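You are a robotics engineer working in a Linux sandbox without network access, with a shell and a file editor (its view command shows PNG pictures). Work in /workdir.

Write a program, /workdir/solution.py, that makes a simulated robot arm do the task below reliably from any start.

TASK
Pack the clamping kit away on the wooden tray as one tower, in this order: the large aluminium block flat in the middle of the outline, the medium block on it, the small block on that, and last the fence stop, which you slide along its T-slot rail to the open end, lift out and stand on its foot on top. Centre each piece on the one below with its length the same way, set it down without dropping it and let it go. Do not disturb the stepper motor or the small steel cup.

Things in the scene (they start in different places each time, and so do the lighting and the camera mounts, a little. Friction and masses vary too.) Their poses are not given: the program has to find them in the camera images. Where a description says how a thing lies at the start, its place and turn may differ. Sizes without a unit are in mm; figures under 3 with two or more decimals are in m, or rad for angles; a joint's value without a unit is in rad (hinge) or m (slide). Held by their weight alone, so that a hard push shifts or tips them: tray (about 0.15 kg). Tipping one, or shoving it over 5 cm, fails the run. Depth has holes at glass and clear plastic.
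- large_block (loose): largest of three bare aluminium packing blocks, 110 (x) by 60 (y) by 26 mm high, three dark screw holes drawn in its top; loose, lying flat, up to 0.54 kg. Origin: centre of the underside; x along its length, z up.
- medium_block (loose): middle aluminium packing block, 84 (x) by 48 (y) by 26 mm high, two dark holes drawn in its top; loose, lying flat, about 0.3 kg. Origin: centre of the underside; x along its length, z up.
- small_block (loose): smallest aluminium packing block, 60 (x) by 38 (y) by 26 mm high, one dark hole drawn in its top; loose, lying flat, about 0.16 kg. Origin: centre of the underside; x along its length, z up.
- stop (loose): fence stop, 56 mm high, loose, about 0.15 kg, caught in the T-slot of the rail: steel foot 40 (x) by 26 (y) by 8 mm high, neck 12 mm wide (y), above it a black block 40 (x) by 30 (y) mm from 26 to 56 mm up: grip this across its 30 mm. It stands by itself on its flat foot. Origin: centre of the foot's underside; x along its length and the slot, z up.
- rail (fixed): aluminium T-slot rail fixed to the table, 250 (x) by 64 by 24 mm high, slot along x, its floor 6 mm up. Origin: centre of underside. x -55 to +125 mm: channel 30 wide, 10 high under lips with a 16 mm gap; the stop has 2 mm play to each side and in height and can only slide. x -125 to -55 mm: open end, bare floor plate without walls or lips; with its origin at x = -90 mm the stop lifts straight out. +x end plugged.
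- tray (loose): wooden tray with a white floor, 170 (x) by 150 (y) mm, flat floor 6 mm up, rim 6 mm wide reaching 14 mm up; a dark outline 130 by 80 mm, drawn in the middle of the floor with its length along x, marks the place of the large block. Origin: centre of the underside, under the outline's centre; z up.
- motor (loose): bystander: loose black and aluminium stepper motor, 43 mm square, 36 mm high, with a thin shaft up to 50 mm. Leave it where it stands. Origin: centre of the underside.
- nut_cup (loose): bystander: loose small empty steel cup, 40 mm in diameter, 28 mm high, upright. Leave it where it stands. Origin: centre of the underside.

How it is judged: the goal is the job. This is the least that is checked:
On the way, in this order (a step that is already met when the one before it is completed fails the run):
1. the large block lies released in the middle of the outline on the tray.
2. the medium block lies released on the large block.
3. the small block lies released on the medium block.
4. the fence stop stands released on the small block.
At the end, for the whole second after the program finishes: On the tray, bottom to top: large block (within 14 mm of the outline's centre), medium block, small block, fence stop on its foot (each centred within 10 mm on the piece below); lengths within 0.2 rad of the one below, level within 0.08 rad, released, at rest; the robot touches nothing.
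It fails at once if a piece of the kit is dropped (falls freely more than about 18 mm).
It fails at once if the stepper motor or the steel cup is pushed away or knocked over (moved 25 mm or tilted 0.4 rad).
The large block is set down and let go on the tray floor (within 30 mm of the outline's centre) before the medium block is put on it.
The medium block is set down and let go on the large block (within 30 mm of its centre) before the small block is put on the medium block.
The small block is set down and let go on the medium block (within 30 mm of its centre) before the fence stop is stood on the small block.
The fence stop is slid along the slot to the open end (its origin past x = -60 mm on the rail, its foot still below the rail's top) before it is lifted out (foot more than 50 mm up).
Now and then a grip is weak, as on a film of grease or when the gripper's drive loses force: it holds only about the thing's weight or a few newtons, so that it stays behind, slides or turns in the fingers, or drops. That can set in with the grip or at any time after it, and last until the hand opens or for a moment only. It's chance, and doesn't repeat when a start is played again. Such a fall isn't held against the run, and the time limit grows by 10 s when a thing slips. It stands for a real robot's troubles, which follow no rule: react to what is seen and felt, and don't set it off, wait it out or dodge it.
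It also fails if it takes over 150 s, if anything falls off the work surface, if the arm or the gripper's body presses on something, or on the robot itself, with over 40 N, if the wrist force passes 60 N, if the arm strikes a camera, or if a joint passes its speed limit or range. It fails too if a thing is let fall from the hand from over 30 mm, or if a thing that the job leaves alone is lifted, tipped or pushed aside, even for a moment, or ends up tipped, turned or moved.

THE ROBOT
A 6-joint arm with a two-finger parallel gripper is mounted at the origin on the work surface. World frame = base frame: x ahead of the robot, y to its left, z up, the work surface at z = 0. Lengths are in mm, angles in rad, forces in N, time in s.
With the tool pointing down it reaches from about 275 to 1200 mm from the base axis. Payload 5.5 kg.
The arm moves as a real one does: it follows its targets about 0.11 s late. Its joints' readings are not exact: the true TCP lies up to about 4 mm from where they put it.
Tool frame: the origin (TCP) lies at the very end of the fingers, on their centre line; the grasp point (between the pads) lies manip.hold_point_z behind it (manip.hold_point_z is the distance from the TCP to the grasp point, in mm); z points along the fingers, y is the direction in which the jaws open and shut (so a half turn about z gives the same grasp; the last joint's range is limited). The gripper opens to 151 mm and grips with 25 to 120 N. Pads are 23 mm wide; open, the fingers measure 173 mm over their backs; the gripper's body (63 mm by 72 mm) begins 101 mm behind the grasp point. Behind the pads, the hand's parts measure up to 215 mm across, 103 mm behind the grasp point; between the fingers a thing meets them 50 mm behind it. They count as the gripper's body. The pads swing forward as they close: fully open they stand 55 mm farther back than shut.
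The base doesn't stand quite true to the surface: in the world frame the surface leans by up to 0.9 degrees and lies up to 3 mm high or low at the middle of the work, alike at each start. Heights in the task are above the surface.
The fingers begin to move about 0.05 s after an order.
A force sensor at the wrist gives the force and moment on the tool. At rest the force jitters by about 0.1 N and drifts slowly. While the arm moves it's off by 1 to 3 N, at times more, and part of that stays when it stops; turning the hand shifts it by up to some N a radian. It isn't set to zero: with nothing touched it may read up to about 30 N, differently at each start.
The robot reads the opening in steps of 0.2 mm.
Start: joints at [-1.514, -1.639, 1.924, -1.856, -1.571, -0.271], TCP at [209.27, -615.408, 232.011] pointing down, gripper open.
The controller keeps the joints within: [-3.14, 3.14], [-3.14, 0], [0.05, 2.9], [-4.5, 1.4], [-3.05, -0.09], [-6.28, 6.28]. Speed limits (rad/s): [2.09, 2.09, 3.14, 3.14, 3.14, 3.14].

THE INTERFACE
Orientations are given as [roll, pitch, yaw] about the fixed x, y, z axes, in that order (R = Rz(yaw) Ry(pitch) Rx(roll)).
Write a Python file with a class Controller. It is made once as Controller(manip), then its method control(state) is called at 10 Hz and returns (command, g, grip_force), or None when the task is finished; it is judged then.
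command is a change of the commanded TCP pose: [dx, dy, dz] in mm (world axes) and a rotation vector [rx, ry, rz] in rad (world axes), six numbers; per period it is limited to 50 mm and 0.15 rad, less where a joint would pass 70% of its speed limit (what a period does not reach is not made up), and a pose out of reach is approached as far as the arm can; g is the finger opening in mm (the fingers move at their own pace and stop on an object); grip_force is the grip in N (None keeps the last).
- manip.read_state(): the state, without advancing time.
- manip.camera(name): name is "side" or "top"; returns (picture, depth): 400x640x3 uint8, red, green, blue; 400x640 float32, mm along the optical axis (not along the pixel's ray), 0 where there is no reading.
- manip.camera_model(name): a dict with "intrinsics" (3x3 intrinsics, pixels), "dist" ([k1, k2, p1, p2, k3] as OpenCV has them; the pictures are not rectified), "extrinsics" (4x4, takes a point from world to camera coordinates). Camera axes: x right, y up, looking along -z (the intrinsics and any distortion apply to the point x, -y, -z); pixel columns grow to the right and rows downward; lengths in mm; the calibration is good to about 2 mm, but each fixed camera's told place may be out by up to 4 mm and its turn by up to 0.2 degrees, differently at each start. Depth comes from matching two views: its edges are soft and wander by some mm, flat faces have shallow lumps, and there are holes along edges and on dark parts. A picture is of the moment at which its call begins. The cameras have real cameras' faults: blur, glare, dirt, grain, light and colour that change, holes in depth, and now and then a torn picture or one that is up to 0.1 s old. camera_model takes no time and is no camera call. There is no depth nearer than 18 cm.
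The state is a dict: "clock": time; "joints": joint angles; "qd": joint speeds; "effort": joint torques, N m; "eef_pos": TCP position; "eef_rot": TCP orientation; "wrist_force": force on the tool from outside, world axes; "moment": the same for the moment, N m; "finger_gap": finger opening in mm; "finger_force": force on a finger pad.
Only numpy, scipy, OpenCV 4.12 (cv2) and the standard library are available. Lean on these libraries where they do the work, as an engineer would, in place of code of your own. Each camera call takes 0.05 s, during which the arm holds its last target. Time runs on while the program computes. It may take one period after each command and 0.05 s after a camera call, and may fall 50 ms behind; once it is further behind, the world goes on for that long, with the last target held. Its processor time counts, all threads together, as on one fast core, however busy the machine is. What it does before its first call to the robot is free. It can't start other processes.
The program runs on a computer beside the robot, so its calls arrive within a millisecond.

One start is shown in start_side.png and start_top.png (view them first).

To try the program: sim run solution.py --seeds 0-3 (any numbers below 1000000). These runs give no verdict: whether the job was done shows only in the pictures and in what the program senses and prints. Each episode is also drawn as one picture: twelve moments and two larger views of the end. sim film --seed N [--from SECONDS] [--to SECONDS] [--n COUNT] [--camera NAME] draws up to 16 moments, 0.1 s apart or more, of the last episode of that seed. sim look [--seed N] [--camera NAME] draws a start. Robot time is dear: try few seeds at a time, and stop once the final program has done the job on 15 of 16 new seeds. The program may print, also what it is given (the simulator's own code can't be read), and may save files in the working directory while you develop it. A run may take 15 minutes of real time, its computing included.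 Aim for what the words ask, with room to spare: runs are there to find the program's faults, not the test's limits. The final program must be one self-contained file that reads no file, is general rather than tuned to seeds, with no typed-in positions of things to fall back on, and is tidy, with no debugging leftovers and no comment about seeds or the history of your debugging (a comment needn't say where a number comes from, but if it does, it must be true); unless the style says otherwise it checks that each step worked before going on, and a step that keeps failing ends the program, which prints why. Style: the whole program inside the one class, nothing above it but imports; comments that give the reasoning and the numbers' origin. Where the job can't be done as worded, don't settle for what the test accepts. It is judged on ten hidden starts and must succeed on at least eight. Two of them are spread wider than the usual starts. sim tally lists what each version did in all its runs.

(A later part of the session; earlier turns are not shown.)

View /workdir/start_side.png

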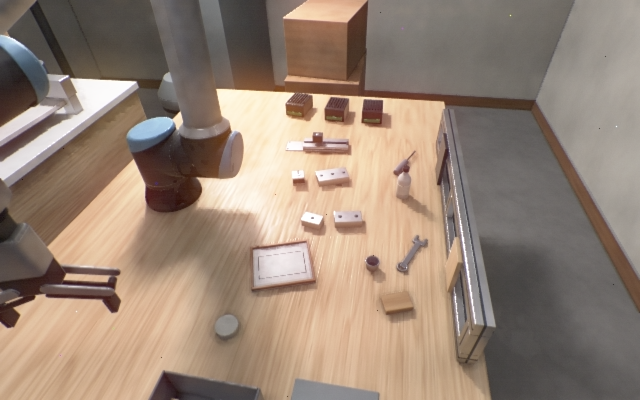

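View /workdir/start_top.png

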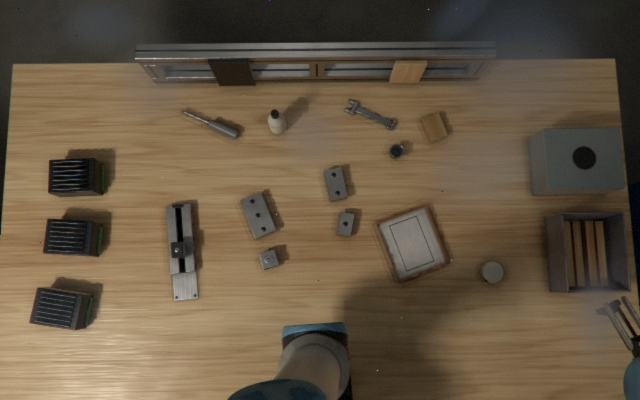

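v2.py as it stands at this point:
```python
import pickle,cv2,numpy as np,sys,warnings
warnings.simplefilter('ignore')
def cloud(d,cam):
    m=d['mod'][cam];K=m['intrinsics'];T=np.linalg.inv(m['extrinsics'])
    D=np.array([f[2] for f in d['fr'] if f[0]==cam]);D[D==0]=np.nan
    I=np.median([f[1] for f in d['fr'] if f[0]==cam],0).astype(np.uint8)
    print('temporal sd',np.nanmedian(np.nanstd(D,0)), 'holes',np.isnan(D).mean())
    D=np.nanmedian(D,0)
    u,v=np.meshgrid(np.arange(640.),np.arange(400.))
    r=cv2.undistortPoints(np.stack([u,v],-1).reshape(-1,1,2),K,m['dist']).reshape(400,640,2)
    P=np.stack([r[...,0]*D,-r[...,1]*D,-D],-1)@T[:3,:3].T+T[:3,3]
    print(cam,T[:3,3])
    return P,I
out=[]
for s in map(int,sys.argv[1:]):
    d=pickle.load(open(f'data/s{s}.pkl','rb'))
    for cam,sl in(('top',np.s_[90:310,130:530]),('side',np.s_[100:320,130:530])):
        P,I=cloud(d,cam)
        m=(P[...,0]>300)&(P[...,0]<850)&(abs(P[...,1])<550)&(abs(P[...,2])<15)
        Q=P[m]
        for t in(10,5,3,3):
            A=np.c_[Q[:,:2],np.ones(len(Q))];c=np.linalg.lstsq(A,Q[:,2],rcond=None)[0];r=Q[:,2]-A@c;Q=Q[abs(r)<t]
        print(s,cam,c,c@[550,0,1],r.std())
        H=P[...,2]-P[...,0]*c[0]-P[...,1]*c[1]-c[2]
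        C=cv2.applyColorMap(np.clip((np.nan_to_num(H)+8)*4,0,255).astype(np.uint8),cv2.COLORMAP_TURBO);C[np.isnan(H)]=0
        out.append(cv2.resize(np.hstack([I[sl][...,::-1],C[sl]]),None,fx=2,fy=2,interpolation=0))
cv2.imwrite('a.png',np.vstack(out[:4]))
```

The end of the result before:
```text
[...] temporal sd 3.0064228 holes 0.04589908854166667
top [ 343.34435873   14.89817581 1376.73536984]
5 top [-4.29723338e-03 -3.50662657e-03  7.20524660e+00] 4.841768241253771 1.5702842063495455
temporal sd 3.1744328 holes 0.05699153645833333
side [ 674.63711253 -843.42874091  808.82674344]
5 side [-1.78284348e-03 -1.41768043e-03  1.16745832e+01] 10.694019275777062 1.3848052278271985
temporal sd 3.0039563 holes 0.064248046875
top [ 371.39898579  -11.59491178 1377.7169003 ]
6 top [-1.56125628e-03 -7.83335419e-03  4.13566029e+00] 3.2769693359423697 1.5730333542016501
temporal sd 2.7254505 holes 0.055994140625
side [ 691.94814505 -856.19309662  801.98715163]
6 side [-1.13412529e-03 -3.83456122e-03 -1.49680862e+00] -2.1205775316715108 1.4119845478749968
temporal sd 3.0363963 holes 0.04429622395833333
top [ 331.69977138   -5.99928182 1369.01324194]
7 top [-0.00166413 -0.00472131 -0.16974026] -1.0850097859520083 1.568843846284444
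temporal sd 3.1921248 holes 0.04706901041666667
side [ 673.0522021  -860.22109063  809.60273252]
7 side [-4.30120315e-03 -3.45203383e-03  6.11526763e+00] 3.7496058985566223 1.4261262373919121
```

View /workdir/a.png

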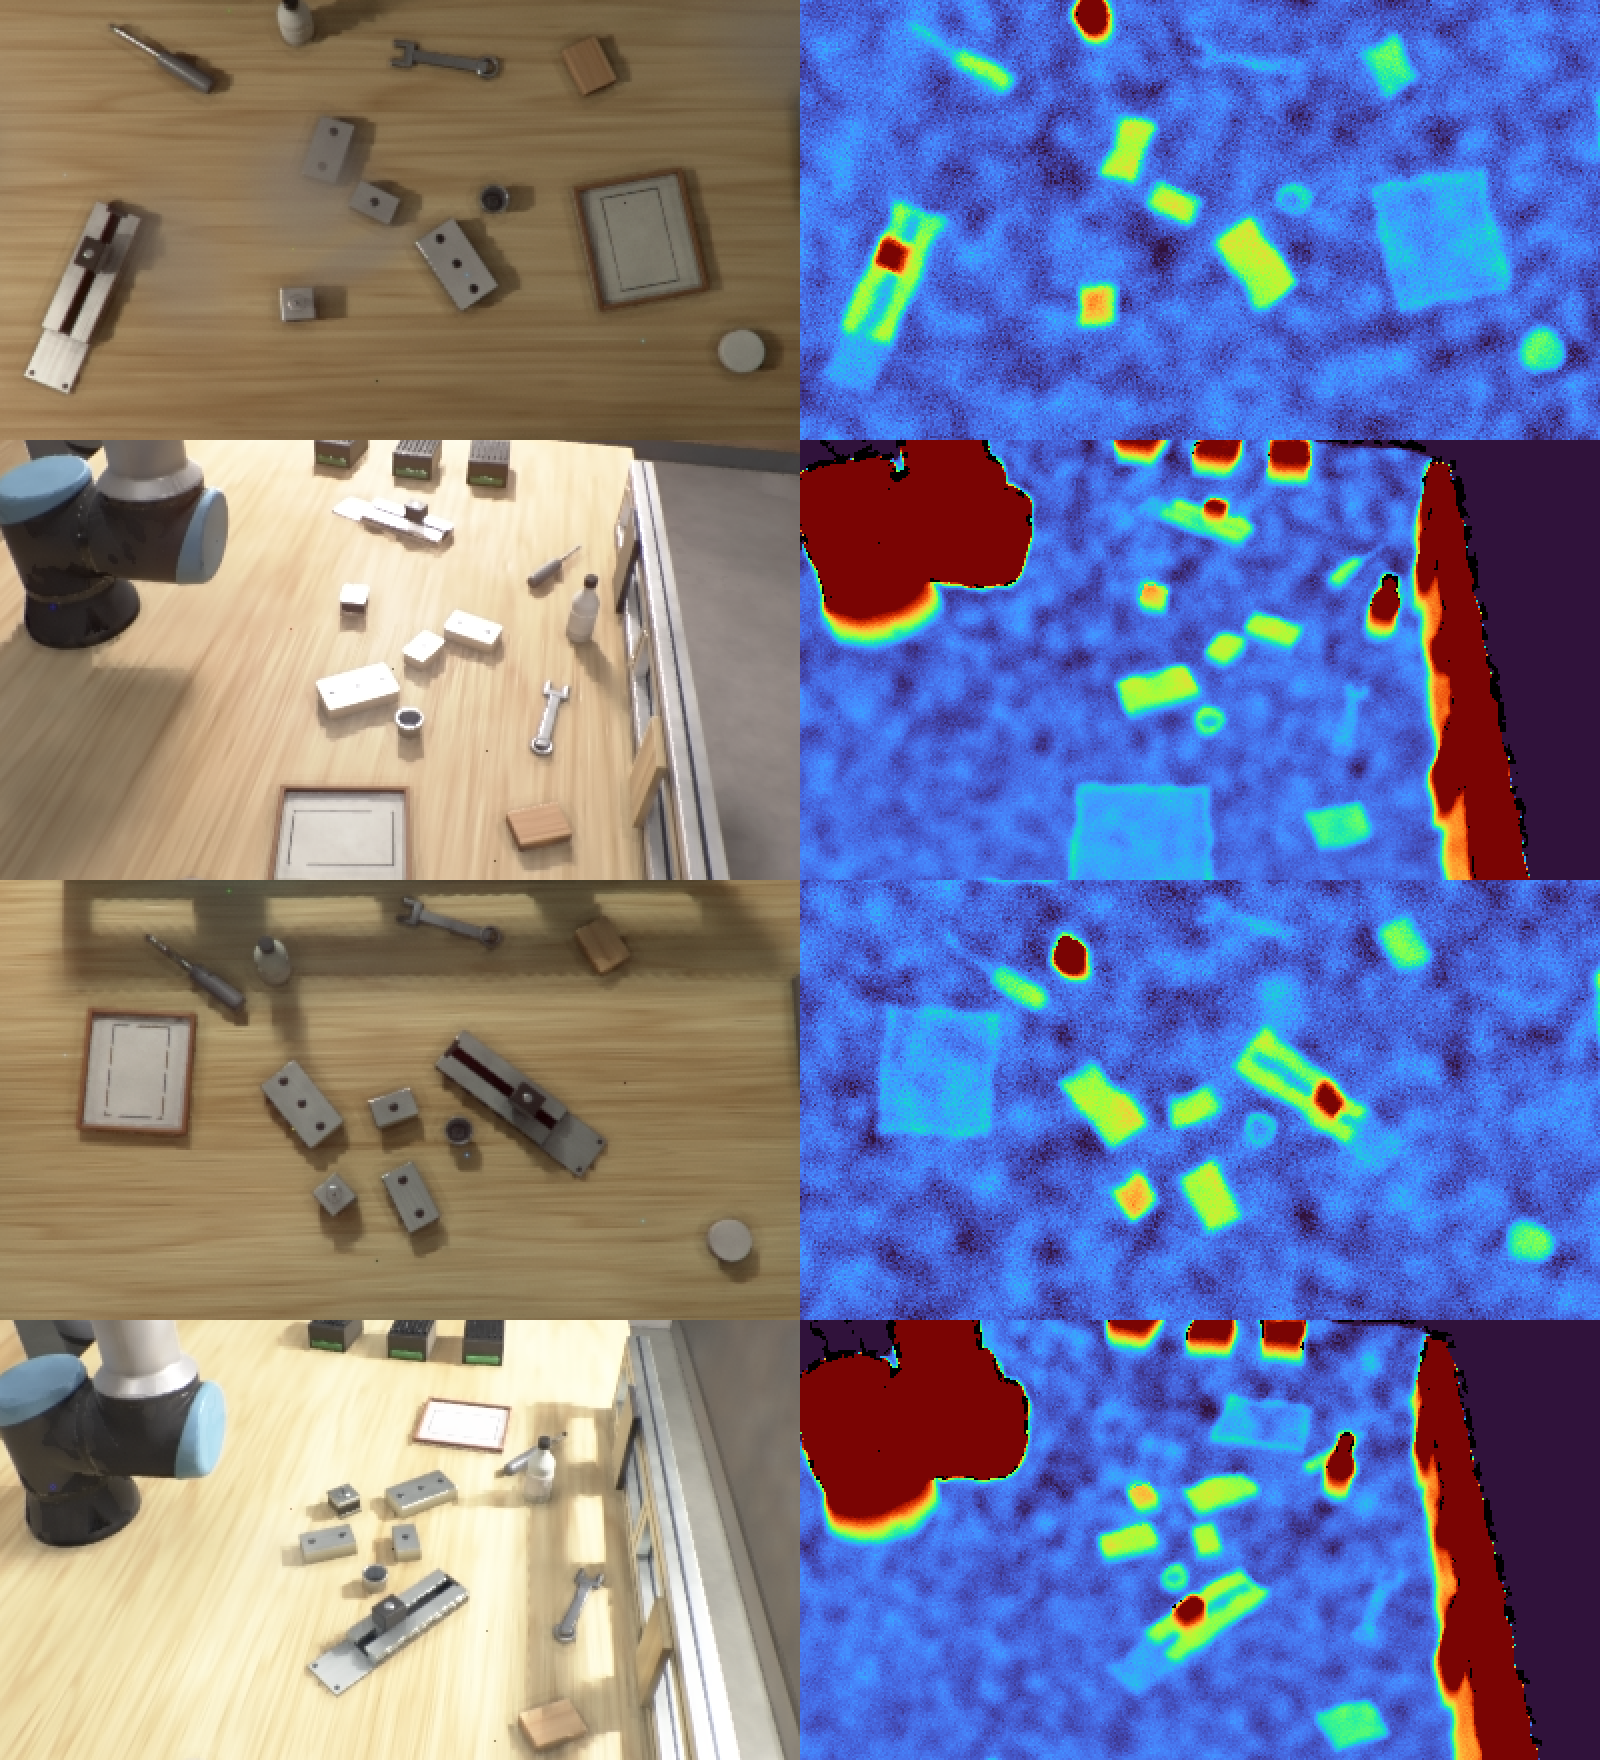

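```bash
cd /workdir; cat > exp.py <<'E'
import numpy as np, cv2
from scipy.spatial.transform import Rotation as R
np.set_printoptions(precision=2,suppress=True,linewidth=150)
class Controller:
    def __init__(s,m):
        s.m=m; s.gen=None; s.g=151
    def control(s,st):
        s.st=st
        if s.gen is None:
            s.p=st['eef_pos'].copy(); s.gen=s.run()
        try: d=next(s.gen)
        except StopIteration: return None
        s.p=s.p+d[:3]
        return list(d),s.g,40
    def mv(s,p,n,rot=0,log=False):
        p0=s.p.copy();u0=0
        for i in range(1,n+1):
            t=i/n;u=t*t*(3-2*t)
            yield np.r_[(np.array(p)-p0)*(u-u0),0,0,rot*(u-u0)];u0=u
            if log: s.log()
    def log(s):
        t=s.st;print(round(t['clock'],2),s.p,t['eef_pos']-s.p,t['wrist_force'],t['moment']*1000,t['finger_gap'],t['finger_force'])
    def w(s,n,log=False):
        for i in range(n):
            yield np.zeros(6)
            if log:s.log()
    def run(s):
        yield from s.mv([440,-150,100],20,1.243,True)
        yield from s.w(6,True)
        for g,z0 in((0,14),(30,14),(60,9),(85,3),(110,-8),(135,-22)):
            s.g=g
            yield from s.w(18 if g==0 else 6,g==0)
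            yield from s.mv([440,-150,z0],10)
            yield from s.w(4)
            f0=s.st['wrist_force'].copy()
            if g==60: cv2.imwrite('g60.png',cv2.resize(s.m.camera('side')[0][50:300,150:450,::-1],None,fx=4,fy=4,interpolation=2))
            for i in range(50):
                yield np.array([0,0,-.6,0,0,0])
                if g==0 or s.st['wrist_force'][2]-f0[2]>1.5:s.log()
                if s.st['wrist_force'][2]-f0[2]>4:break
            print('contact',g);yield from s.w(3,True)
            yield from s.mv([440,-150,25],5)
E
sim run exp.py --seeds 0
```

View /workdir/g60.png

```text
seed 0: stopped at 14.61 s: the force at the wrist passed 60 N (14.61 s)
  peaks (forces smoothed over 0.04 s; joint_speed as a share of its limit): {'wrist_N': 61.3, 'joint_speed': 0.33}
  printed:
    0.1 [ 210.93 -612.01  231.03] [-1.35 -2.86  0.85] [ 1.88  3.71 -6.9 ] [58.1  37.05 36.39] 150.809 0.0
    0.2 [ 215.72 -602.35  228.29] [-4.35 -8.85  2.51] [ 1.    3.83 -7.09] [-32.88  92.3   44.18] 150.809 0.0
    0.3 [ 223.27 -587.11  223.97] [ -7.34 -14.94   4.19] [ 1.14  3.39 -6.49] [-43.89  93.05  42.52] 150.809 0.0
    0.4 [ 233.25 -566.98  218.26] [-10.   -20.45   5.81] [ 0.73  3.46 -6.29] [-25.37  71.93  25.49] 150.809 0.0
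    0.5 [ 245.31 -542.67  211.36] [-12.23 -25.18   7.21] [ 1.38  3.59 -6.55] [-7.58 67.63 35.  ] 150.809 0.0
    0.6 [ 259.1  -514.86  203.48] [-14.12 -29.17   8.38] [ 0.38  3.46 -7.03] [18.33 62.65 34.85] 150.809 0.0
    0.7 [ 274.27 -484.26  194.8 ] [-15.55 -32.4    9.33] [ 0.07  3.68 -6.99] [35.18 56.99 40.09] 150.809 0.0
    0.8 [ 290.48 -451.57  185.53] [-16.67 -34.84   9.99] [ 0.21  4.19 -7.78] [50.95 48.6  33.41] 150.809 0.0
    0.9 [ 307.38 -417.48  175.86] [-17.39 -36.55  10.53] [-0.02  3.19 -7.46] [67.19 48.26 33.13] 150.809 0.0
    1.0 [ 324.63 -382.69  165.99] [-17.81 -37.54  10.75] [ 0.72  4.25 -8.12] [74.88 48.44 35.93] 150.809 0.0
    1.1 [ 341.88 -347.9   156.13] [-17.83 -37.75  10.82] [ 0.41  3.98 -7.68] [87.19 45.21 27.77] 150.809 0.0
    1.2 [ 358.78 -313.82  146.46] [-17.52 -37.18  10.6 ] [ 1.15  5.12 -7.82] [101.43  38.86  36.68] 150.809 0.0
    1.3 [ 374.99 -281.12  137.19] [-16.91 -35.89  10.2 ] [-1.5   3.75 -7.71] [120.25  41.95  25.35] 150.809 0.0
    1.4 [ 390.16 -250.52  128.51] [-15.96 -33.84   9.56] [-0.27  5.51 -7.98] [126.02  25.58  27.9 ] 150.809 0.0
    1.5 [ 403.95 -222.72  120.62] [-14.67 -31.02   8.8 ] [-0.12  4.98 -7.53] [148.81  20.98  25.55] 150.809 0.0
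    1.6 [ 416.   -198.4   113.73] [-12.98 -27.51   7.83] [-0.47  4.82 -7.09] [124.42   5.06  28.18] 150.809 0.0
    1.7 [ 425.98 -178.27  108.02] [-11.01 -23.05   6.48] [-0.64  3.8  -7.66] [149.1   13.59  28.65] 150.809 0.0
    1.8 [ 433.54 -163.03  103.7 ] [ -8.66 -17.92   5.05] [-1.27  4.16 -7.83] [168.13   5.12  23.63] 150.809 0.0
    1.9 [ 438.33 -153.37  100.96] [ -5.87 -12.07   3.42] [-0.29  3.64 -7.56] [183.3   -6.19  25.  ] 150.809 0.0
    2.0 [ 440. -150.  100.] [-2.74 -5.41  1.49] [-0.74  3.64 -7.52] [203.41 -13.56  29.59] 150.809 0.0
    2.1 [ 440. -150.  100.] [-0.56 -1.05  0.31] [-1.08  3.38 -7.38] [131.3    9.27  26.56] 150.809 0.0
    2.2 [ 440. -150.  100.] [-0.1  -0.1   0.02] [-1.42  2.91 -7.5 ] [49.05 55.74 17.69] 150.809 0.0
    2.3 [ 440. -150.  100.] [-0.03 -0.01 -0.  ] [-1.45  2.94 -7.49] [25.91 64.57 15.67] 150.809 0.0
    2.4 [ 440. -150.  100.] [ 0.04 -0.01  0.04] [-1.36  3.04 -7.42] [22.17 75.58 21.7 ] 150.809 0.0
    2.5 [ 440. -150.  100.] [ 0.01  0.01 -0.01] [-1.43  2.82 -7.19] [21.88 72.2  24.53] 150.809 0.0
    2.6 [ 440. -150.  100.] [ 0.04 -0.03  0.04] [-1.38  2.92 -7.38] [17.   65.54 20.2 ] 150.809 0.0
    2.7 [ 440. -150.  100.] [ 0.04 -0.03  0.04] [-1.31  3.04 -7.53] [23.18 64.51 18.69] 146.268 0.0
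    2.8 [ 440. -150.  100.] [ 0.03 -0.03  0.04] [-1.2   2.84 -7.51] [20.57 75.47 16.47] 134.31799999999998 0.0
    2.9 [ 440. -150.  100.] [ 0.03 -0.04  0.04] [-1.17  2.75 -7.51] [21.4  74.75 24.37] 118.783 0.0
    3.0 [ 440. -150.  100.] [ 0.02 -0.03  0.01] [-1.31  2.56 -7.54] [22.95 66.71 20.84] 99.902 0.0
    3.1 [ 440. -150.  100.] [-0.01 -0.03  0.02] [-1.27  2.95 -7.73] [ 9.76 53.21 22.4 ] 80.543 0.0
    3.2 [ 440. -150.  100.] [ 0.02 -0.03  0.04] [-1.39  2.72 -7.63] [20.28 57.79 24.97] 64.53 0.0
    3.3 [ 440. -150.  100.] [-0.   -0.01  0.  ] [-1.28  2.86 -7.68] [19.66 61.57 16.61] 48.517 0.0
    3.4 [ 440. -150.  100.] [-0.   -0.    0.02] [-1.27  2.84 -7.58] [16.04 67.62 14.02] 32.504 0.0
    3.5 [ 440. -150.  100.] [ 0.02 -0.03  0.04] [-1.24  2.93 -7.53] [19.85 68.5  21.83] 16.491000000000003 0.0
    3.6 [ 440. -150.  100.] [ 0.01 -0.03  0.03] [-1.47  2.88 -7.51] [23.57 76.62 18.34] 0.9560000000000001 0.0
    3.7 [ 440. -150.  100.] [ 0.02 -0.02  0.02] [-1.38  2.91 -7.5 ] [28.79 67.37 18.17] 0.0 0.0
    3.8 [ 440. -150.  100.] [ 0.04 -0.03  0.03] [-1.33  2.84 -7.6 ] [13.71 60.8  17.81] 0.0 0.0
    3.9 [ 440. -150.  100.] [ 0.01 -0.03  0.02] [-1.3   2.63 -7.59] [17.68 67.03 17.6 ] 0.0 0.0
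    4.0 [ 440. -150.  100.] [ 0.01 -0.02  0.01] [-1.51  2.96 -7.63] [26.35 62.89 16.02] 0.0 0.0
    4.1 [ 440. -150.  100.] [ 0.03 -0.03  0.04] [-1.41  2.69 -7.47] [19.93 63.88 22.92] 0.0 0.0
    4.2 [ 440. -150.  100.] [ 0.02 -0.03  0.03] [-1.39  2.92 -7.4 ] [21.78 70.5  12.06] -0.0 0.0
    4.3 [ 440. -150.  100.] [ 0.04 -0.04  0.05] [-1.36  2.88 -7.38] [20.92 61.77 18.51] 0.0 0.0
    4.4 [ 440. -150.  100.] [ 0.01 -0.04  0.03] [-1.46  2.88 -7.3 ] [14.84 70.5  24.34] 0.0 0.0
    5.9 [ 440.  -150.    13.4] [ 0.03 -0.05  0.53] [-1.16  2.64 -7.03] [22.05 61.76 21.09] 0.0 0.0
    6.0 [ 440.  -150.    12.8] [ 0.01 -0.04  0.63] [-0.78  2.9  -6.99] [15.67 64.62 20.5 ] -0.0 0.0
    6.1 [ 440.  -150.    12.2] [ 0.03 -0.    0.66] [-1.12  3.23 -7.13] [27.83 67.49 18.1 ] -0.0 0.0
    6.2 [ 440.  -150.    11.6] [-0.01 -0.01  0.65] [-1.06  2.9  -7.16] [35.58 62.69 22.42] 0.0 0.0
    6.3 [ 440. -150.   11.] [-0.01 -0.01  0.64] [-1.3   2.73 -7.28] [22.54 58.31 18.51] -0.0 0.0
    6.4 [ 440.  -150.    10.4] [ 0.03 -0.04  0.68] [-1.15  2.74 -7.35] [30.91 55.56  9.73] 0.0 0.0
    6.5 [ 440.  -150.     9.8] [ 0.01 -0.02  0.66] [-1.22  2.97 -7.18] [21.99 66.9  15.04] 0.0 0.0
    6.6 [ 440.  -150.     9.2] [ 0.01 -0.03  0.67] [-1.19  2.69 -7.12] [27.77 56.82 13.09] 0.0 0.0
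    6.7 [ 440.  -150.     8.6] [ 0.02 -0.01  0.66] [-0.95  2.97 -7.11] [29.22 63.35 12.41] 0.0 0.0
    6.8 [ 440. -150.    8.] [ 0.01 -0.02  0.66] [-1.35  2.98 -7.08] [31.8  72.79 20.58] 0.0 0.0
    6.9 [ 440.  -150.     7.4] [ 0.04 -0.04  0.7 ] [-1.52  2.79 -6.77] [26.14 74.36 23.51] 0.0 0.0
    7.0 [ 440.  -150.     6.8] [ 0.01 -0.03  0.67] [-1.34  3.21 -7.17] [32.24 72.24 14.64] 0.0 0.0
    7.1 [ 440.  -150.     6.2] [-0.01  0.01  0.65] [-1.27  3.14 -7.12] [26.16 70.13 11.09] 0.0 0.0
    7.2 [ 440.  -150.     5.6] [ 0.03 -0.02  0.67] [-1.22  3.13 -7.28] [33.76 61.15 21.2 ] 0.0 0.0
    7.3 [ 440. -150.    5.] [ 0.02 -0.05  0.68] [-1.07  2.88 -7.32] [22.15 58.06 11.2 ] 0.0 0.0
    7.4 [ 440.  -150.     4.4] [ 0.04 -0.03  0.68] [-1.11  2.76 -7.04] [14.59 59.37 20.49] 0.0 0.0
    7.5 [ 440.  -150.     3.8] [ 0.   -0.02  0.67] [-0.96  2.62 -7.2 ] [18.13 40.96 15.64] 0.0 0.0
    7.6 [ 440.  -150.     3.2] [ 0.03 -0.04  0.68] [-1.    2.87 -7.26] [30.66 49.18 26.46] 0.0 0.0
    7.7 [ 440.  -150.     2.6] [ 0.04 -0.08  0.72] [-4.53  4.28  1.73] [ 576.23 1522.63   -2.21] 0.0 4.407498115024282
    contact 0
    7.8 [ 440.  -150.     2.6] [ 0.09 -0.24  0.6 ] [-13.68  11.49  22.86] [3365.41 5293.49   18.53] 0.0 15.088419646199327
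    7.9 [ 440.  -150.     2.6] [ 0.12 -0.24  0.6 ] [-14.83  11.95  23.97] [3570.36 5651.34   23.54] 0.0 15.677860580035485
    8.0 [ 440.  -150.     2.6] [ 0.13 -0.26  0.62] [-14.71  11.96  23.96] [3560.08 5647.43   12.57] 0.0 15.616515881556552
    12.7 [ 440.  -150.     0.8] [ 0.1  -0.38  0.96] [-9.6   5.94 12.13] [ 918.66 3529.54  -80.5 ] 30.114 9.853885236746613
    contact 30
    12.8 [ 440.  -150.     0.8] [ 0.13 -0.52  0.83] [-18.42  12.46  31.64] [3386.03 7033.66 -120.77] 30.114 19.30517489097838
    12.9 [ 440.  -150.     0.8] [ 0.14 -0.55  0.85] [-19.18  12.98  32.79] [3586.15 7386.43 -126.05] 30.114 19.901156288660786
    13.0 [ 440.  -150.     0.8] [ 0.12 -0.54  0.82] [-19.18  12.72  32.42] [3573.16 7384.13 -124.73] 30.114 19.838023652118864
seed 0 drawn, picture: /workdir/pics/film_15_0.png
1 run
```

```text
The path /workdir/g60.png does not exist. Please provide a valid path.
```

```bash
cd /workdir; sed -i 's/440,-150/370,-230/g; s/1.243,True/1.243/; s/s.w(6,True)/s.w(2)/; s/else 6,g==0)/else 6)/; s/if g==0 or s.st/if s.st/; s/-.6,0,0,0/-.4,0,0,0/; s/((0,14),(30,14),(60,9),(85,3),(110,-8),(135,-22))/((0,7),(30,5),(60,2),(85,-3),(110,-11),(135,-25))/; s/range(50)/range(60)/; s/print(.contact.,g);/print("contact",g);yield np.array([0,0,1.2,0,0,0]);s.log();/;s/s.w(3,True)/s.w(2,True)/' exp.py; sim run exp.py --seeds 0
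```

View /workdir/g60.png

```text
seed 0: ran (30.25 s)
  peaks (forces smoothed over 0.04 s; joint_speed as a share of its limit): {'wrist_N': 23.73, 'joint_speed': 0.22}
  printed:
    6.3 [ 370.  -230.     3.4] [ 0.01 -0.08  0.49] [-3.77  5.04  0.86] [ 912.68 1106.08    3.81] 0.0 4.15072513063933
    contact 0
    6.4 [ 370.  -230.     4.6] [ 0.05 -0.15 -0.63] [-3.33  5.57 -1.29] [1145.58  970.93   -8.48] 0.0 3.107193352852846
    6.5 [ 370.  -230.     4.6] [ 0.03 -0.04 -0.2 ] [-1.2   3.   -7.13] [22.02 64.53 15.01] 0.0 0.0
    6.6 [ 370.  -230.     4.6] [ 0.02 -0.05  0.  ] [-1.15  2.8  -7.14] [34.56 59.69 13.22] 0.0 0.0
    9.9 [ 370.  -230.     1.8] [ 0.07 -0.21  0.62] [-4.76  6.2   3.68] [1157.76 1493.86  -63.96] 30.114 5.4352435120381415
    contact 30
    10.0 [ 370. -230.    3.] [ 0.08 -0.23 -0.57] [-4.43  6.59  2.27] [1420.12 1445.55  -54.13] 29.875000000000004 4.7369520491338335
    10.1 [ 370. -230.    3.] [ 0.04 -0.08 -0.16] [-1.16  2.71 -6.85] [27.86 59.27 15.8 ] 30.114 0.0
    10.2 [ 370. -230.    3.] [ 0.   -0.01 -0.04] [-1.14  2.76 -7.05] [29.28 58.39 11.95] 30.114 0.0
    13.85 [ 370.  -230.    -2.4] [ 0.01 -0.02  0.45] [-1.44  3.14 -5.44] [ 39.18 145.58  13.61] 59.989 0.9802531003879267
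    13.95 [ 370.  -230.    -2.8] [ 0.08 -0.22  0.68] [-6.88  9.5   9.57] [2004.26 2223.63 -182.14] 59.989 8.281546384678222
    contact 60
    14.05 [ 370.  -230.    -1.6] [ 0.07 -0.24 -0.5 ] [-6.71 10.19  8.01] [2290.39 2175.85 -176.89] 59.989 7.608486831304617
    14.15 [ 370.  -230.    -1.6] [ 0.05 -0.07 -0.12] [-1.39  3.25 -7.04] [34.19 67.   22.45] 59.989 0.0
    14.25 [ 370.  -230.    -1.6] [ 0.02 -0.05  0.  ] [-1.38  2.93 -6.94] [30.74 61.44 19.37] 59.989 0.0
    18.25 [ 370. -230.   -9.] [ 0.03 -0.11  0.51] [-3.74  5.82  0.92] [852.27 995.73 -97.09] 85.084 4.01584494538838
    contact 85
    18.35 [ 370.  -230.    -7.8] [ 0.02 -0.14 -0.67] [-3.6   6.79  0.38] [1232.29 1097.81 -113.13] 85.084 3.874655122635886
    18.45 [ 370.  -230.    -7.8] [ 0.03 -0.06 -0.19] [-1.35  2.66 -7.  ] [24.13 55.62 18.78] 85.084 0.0
    18.55 [ 370.  -230.    -7.8] [ 0.03 -0.03 -0.01] [-1.02  2.82 -7.01] [22.86 58.21 26.58] 85.084 0.0
    23.05 [ 370. -230.  -19.] [ 0.06 -0.16  0.63] [-6.39 10.5   9.7 ] [1956.39 2027.96 -291.23] 109.94000000000001 8.280049205641262
    contact 110
    23.15 [ 370.  -230.   -17.8] [ 0.06 -0.2  -0.55] [-6.07 11.    7.95] [2167.9  2009.19 -297.53] 109.94000000000001 7.6341780595248565
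    23.25 [ 370.  -230.   -17.8] [ 0.03 -0.02 -0.18] [-1.16  2.89 -6.99] [24.47 55.72 17.83] 109.94000000000001 0.0
    23.35 [ 370.  -230.   -17.8] [ 0.05 -0.07  0.03] [-1.12  3.03 -7.18] [40.59 66.12 18.26] 109.94000000000001 0.0
    28.15 [ 370.  -230.   -34.2] [ 0.06 -0.09  0.52] [-2.9   5.81 -0.85] [ 606.45  778.9  -131.92] 135.03500000000003 3.3681114359933417
    contact 135
    28.25 [ 370. -230.  -33.] [ 0.04 -0.11 -0.72] [-3.54  7.06 -0.08] [1037.57  936.82 -167.56] 135.03500000000003 3.736770363757387
    28.35 [ 370. -230.  -33.] [ 0.04 -0.03 -0.19] [-1.22  2.75 -7.14] [27.09 58.18 14.37] 135.03500000000003 0.0
    28.45 [ 370. -230.  -33.] [ 0.04 -0.04  0.01] [-1.25  3.01 -7.12] [34.09 67.54 14.98] 135.03500000000003 0.0
seed 0 drawn, picture: /workdir/pics/film_16_0.png
1 run
```

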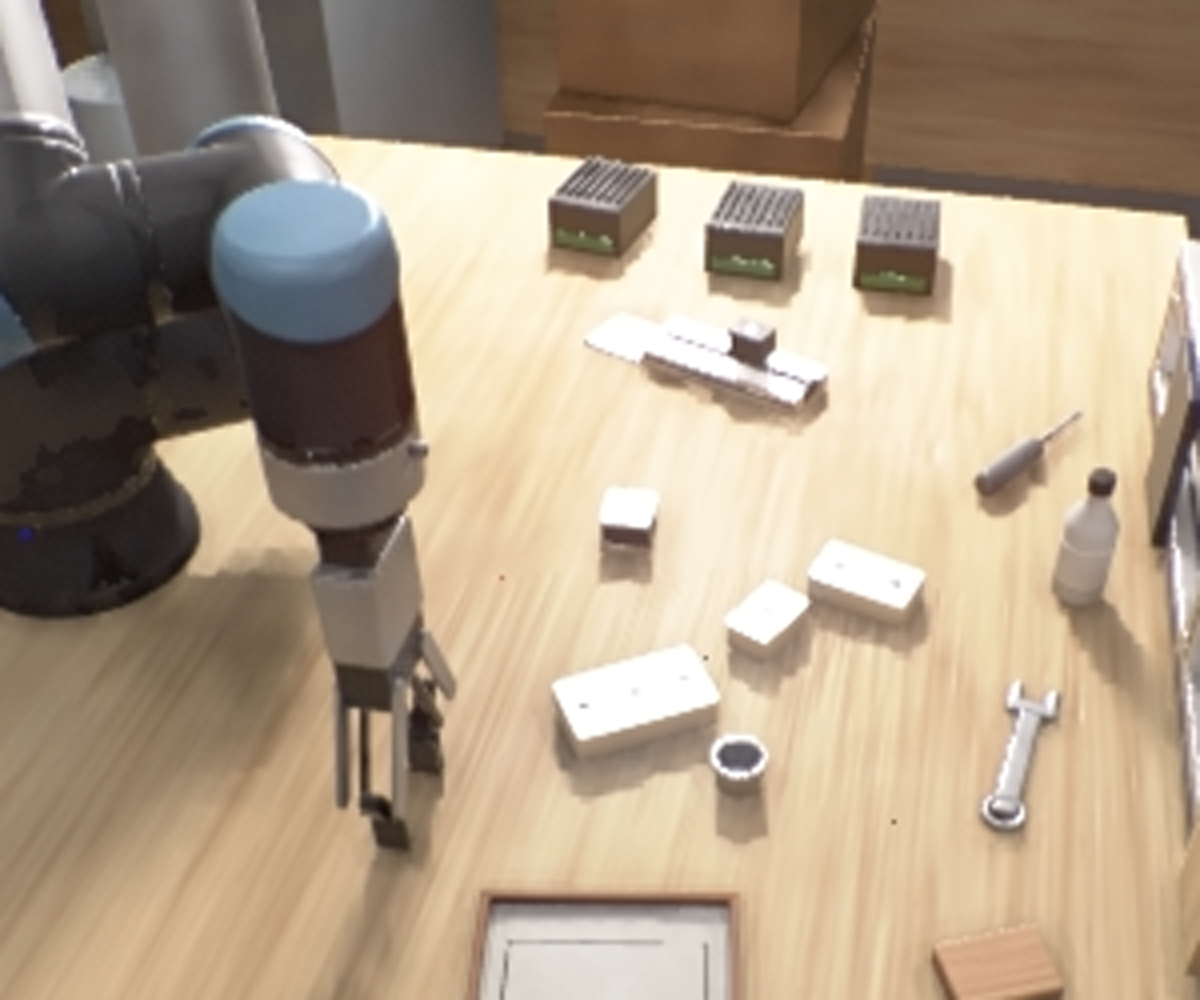

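```bash
cd /workdir; cat > v3.py <<'E'
import pickle,cv2,numpy as np,sys,warnings
warnings.simplefilter('ignore')
exec(open('v2.py').read().split('out=[]')[0].replace('print(','(0 and print)or (').replace("(0 and print)or (","str,("))
rows=[]
for s in range(12):
    d=pickle.load(open(f'data/s{s}.pkl','rb'));P,I=cloud(d,'top');mod=d['mod']['top']
    m=(P[...,0]>300)&(P[...,0]<850)&(abs(P[...,1])<550)&(abs(P[...,2])<15);Q=P[m]
    for t in(10,5,3,3):
        A=np.c_[Q[:,:2],np.ones(len(Q))];c=np.linalg.lstsq(A,Q[:,2],rcond=None)[0];r=Q[:,2]-A@c;Q=Q[abs(r)<t]
    H=np.nan_to_num(P[...,2]-P[...,0]*c[0]-P[...,1]*c[1]-c[2]).astype('f4')
    def rect(im,X,Y,h):
        W=np.stack([X,Y,c[0]*X+c[1]*Y+c[2]+h],-1)@mod['extrinsics'][:3,:3].T+mod['extrinsics'][:3,3];K=mod['intrinsics']
        return cv2.remap(im,(K[0,0]*W[...,0]/-W[...,2]+K[0,2]).astype('f4'),(K[1,1]*W[...,1]/W[...,2]+K[1,2]).astype('f4'),cv2.INTER_CUBIC)
    X,Y=np.meshgrid(np.arange(220,900,3.),np.arange(-620,620,3.))
    row=[]
    for nm,L,W,h,tol,parts in(('L',110,60,26,9,0),('M',84,48,26,9,0),('S',60,38,26,9,0),('stop',40,30,60,16,0),('tray',170,150,8,5,0),('rail',180,64,24,10,0)):
        M=(abs(cv2.GaussianBlur(rect(H,X,Y,h),(0,0),.8)-h)<tol).astype('f4');best=(-9,)
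        for a in np.radians(np.arange(0,180,5)):
            n=int(np.hypot(L,W)/6+5);u,v=np.meshgrid(np.arange(-n,n+1)*3.,np.arange(-n,n+1)*3.)
            p,q=u*np.cos(a)+v*np.sin(a),-u*np.sin(a)+v*np.cos(a);dd=np.maximum(abs(p)-L/2,abs(q)-W/2)
            T=(dd<0)/(dd<0).sum()-((dd>0)&(dd<12))/((dd>0)&(dd<12)).sum()
            r=cv2.filter2D(M,-1,T.astype('f4'));i=np.unravel_index(r.argmax(),r.shape)
            if r[i]>best[0]:best=(r[i],X[i],Y[i],a)
        print(s,nm,np.round(best,2),end=' | ')
        _,x,y,a=best;ext={'tray':100,'rail':170}.get(nm,66);ey=100 if nm=='tray' else 66
        u,v=np.meshgrid(np.arange(-ext,ext,ey/100),np.linspace(-ey,ey,200))
        row.append(rect(I,x+u*np.cos(a)-v*np.sin(a),y+u*np.sin(a)+v*np.cos(a),h))
    print();rows.append(np.hstack(row)[...,::-1])
cv2.imwrite('a.png',np.vstack(rows[:6]));cv2.imwrite('b.png',np.vstack(rows[6:]))
E
python3 v3.py
```

View /workdir/a.png

View /workdir/b.png

```text
0 L [   0.9   514.   -104.      0.61] | 0 M [  0.81 670.    67.     2.79] | 0 S [  0.76 592.     7.     1.05] | 0 stop [  0.85 520.   370.     0.  ] | 0 tray [   0.69  529.   -359.      1.83] | 0 rail [   0.57  487.   -122.      0.61] | 
1 L [  0.82 565.   112.     0.7 ] | 1 M [  0.9  436.   -29.     0.44] | 1 S [ 8.10e-01  7.84e+02 -3.05e+02  5.20e-01] | 1 stop [   0.85  559.   -185.      0.7 ] | 1 tray [  0.6 598.  343.    1.4] | 1 rail [   0.59  586.   -155.      0.87] | 
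2 L [  0.86 541.    64.     1.83] | 2 M [  0.84 493.   -50.     2.71] | 2 S [   0.86  598.   -146.      0.87] | 2 stop [  0.85 547.   382.     0.  ] | 2 tray [   0.63  601.   -299.      1.22] | 2 rail [  0.55 547.   379.     0.  ] | 
3 L [   0.83  451.   -131.      0.87] | 3 M [  0.91 586.   -95.     0.  ] | 3 S [  0.79 526.   154.     2.36] | 3 stop [   0.86  622.   -263.      0.  ] | 3 tray [  0.62 547.   307.     1.22] | 3 rail [ 5.90e-01  6.58e+02 -2.51e+02  3.50e-01] | 
4 L [  0.86 622.    67.     2.97] | 4 M [  0.87 478.    97.     0.52] | 4 S [  0.86 553.   -26.     2.01] | 4 stop [  0.85 547.   271.     2.44] | 4 tray [   0.7  535.  -239.     1.4] | 4 rail [  0.65 550.   274.     2.62] | 
5 L [   0.9  679.  -101.     0. ] | 5 M [  0.89 436.    40.     1.57] | 5 S [  0.77 562.     1.     0.79] | 5 stop [   0.91  532.   -230.      2.88] | 5 tray [  0.69 637.   199.     1.13] | 5 rail [ 5.80e-01  6.91e+02 -1.01e+02  3.05e+00] | 
6 L [  0.9  496.   139.     2.44] | 6 M [   0.82  544.   -131.      1.75] | 6 S [  0.83 556.   -17.     2.36] | 6 stop [  0.87 646.   196.     2.44] | 6 tray [   0.62  550.   -305.      1.48] | 6 rail [  0.7  670.   184.     2.62] | 
7 L [  0.88 535.   -83.     1.13] | 7 M [  0.87 592.    31.     2.18] | 7 S [8.20e-01 6.94e+02 8.50e+01 2.60e-01] | 7 stop [   0.87  439.   -320.      2.62] | 7 tray [  0.61 589.   346.     1.83] | 7 rail [   0.6   451.   -329.      2.62] | 
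8 L [  0.85 430.   -95.     2.44] | 8 M [  0.92 574.    76.     1.57] | 8 S [   0.83  622.   -164.      1.57] | 8 stop [  0.94 487.   334.     0.  ] | 8 tray [ 6.10e-01  6.19e+02 -3.11e+02  1.57e+00] | 8 rail [5.90e-01 4.93e+02 3.34e+02 9.00e-02] | 
9 L [  0.89 490.   -83.     0.7 ] | 9 M [  0.82 646.    94.     1.57] | 9 S [  0.81 703.     1.     1.13] | 9 stop [   0.9  517.  -230.     0. ] | 9 tray [  0.58 427.   205.     1.83] | 9 rail [   0.62  532.   -227.      0.  ] | 
10 L [  0.9 565.   31.    0. ] | 10 M [   0.89  679.   -113.      1.92] | 10 S [  0.7  424.    -8.     0.79] | 10 stop [  0.79 511.   364.     0.  ] | 10 tray [   0.65  463.   -242.      1.92] | 10 rail [  0.57 556.    31.     0.  ] | 
11 L [9.00e-01 6.13e+02 3.40e+01 2.60e-01] | 11 M [   0.94  634.   -149.      1.57] | 11 S [  0.81 493.   -65.     2.09] | 11 stop [  0.9 457.  397.    0. ] | 11 tray [   0.6   535.   -383.      1.22] | 11 rail [  0.67 454.   403.     2.88] |
```

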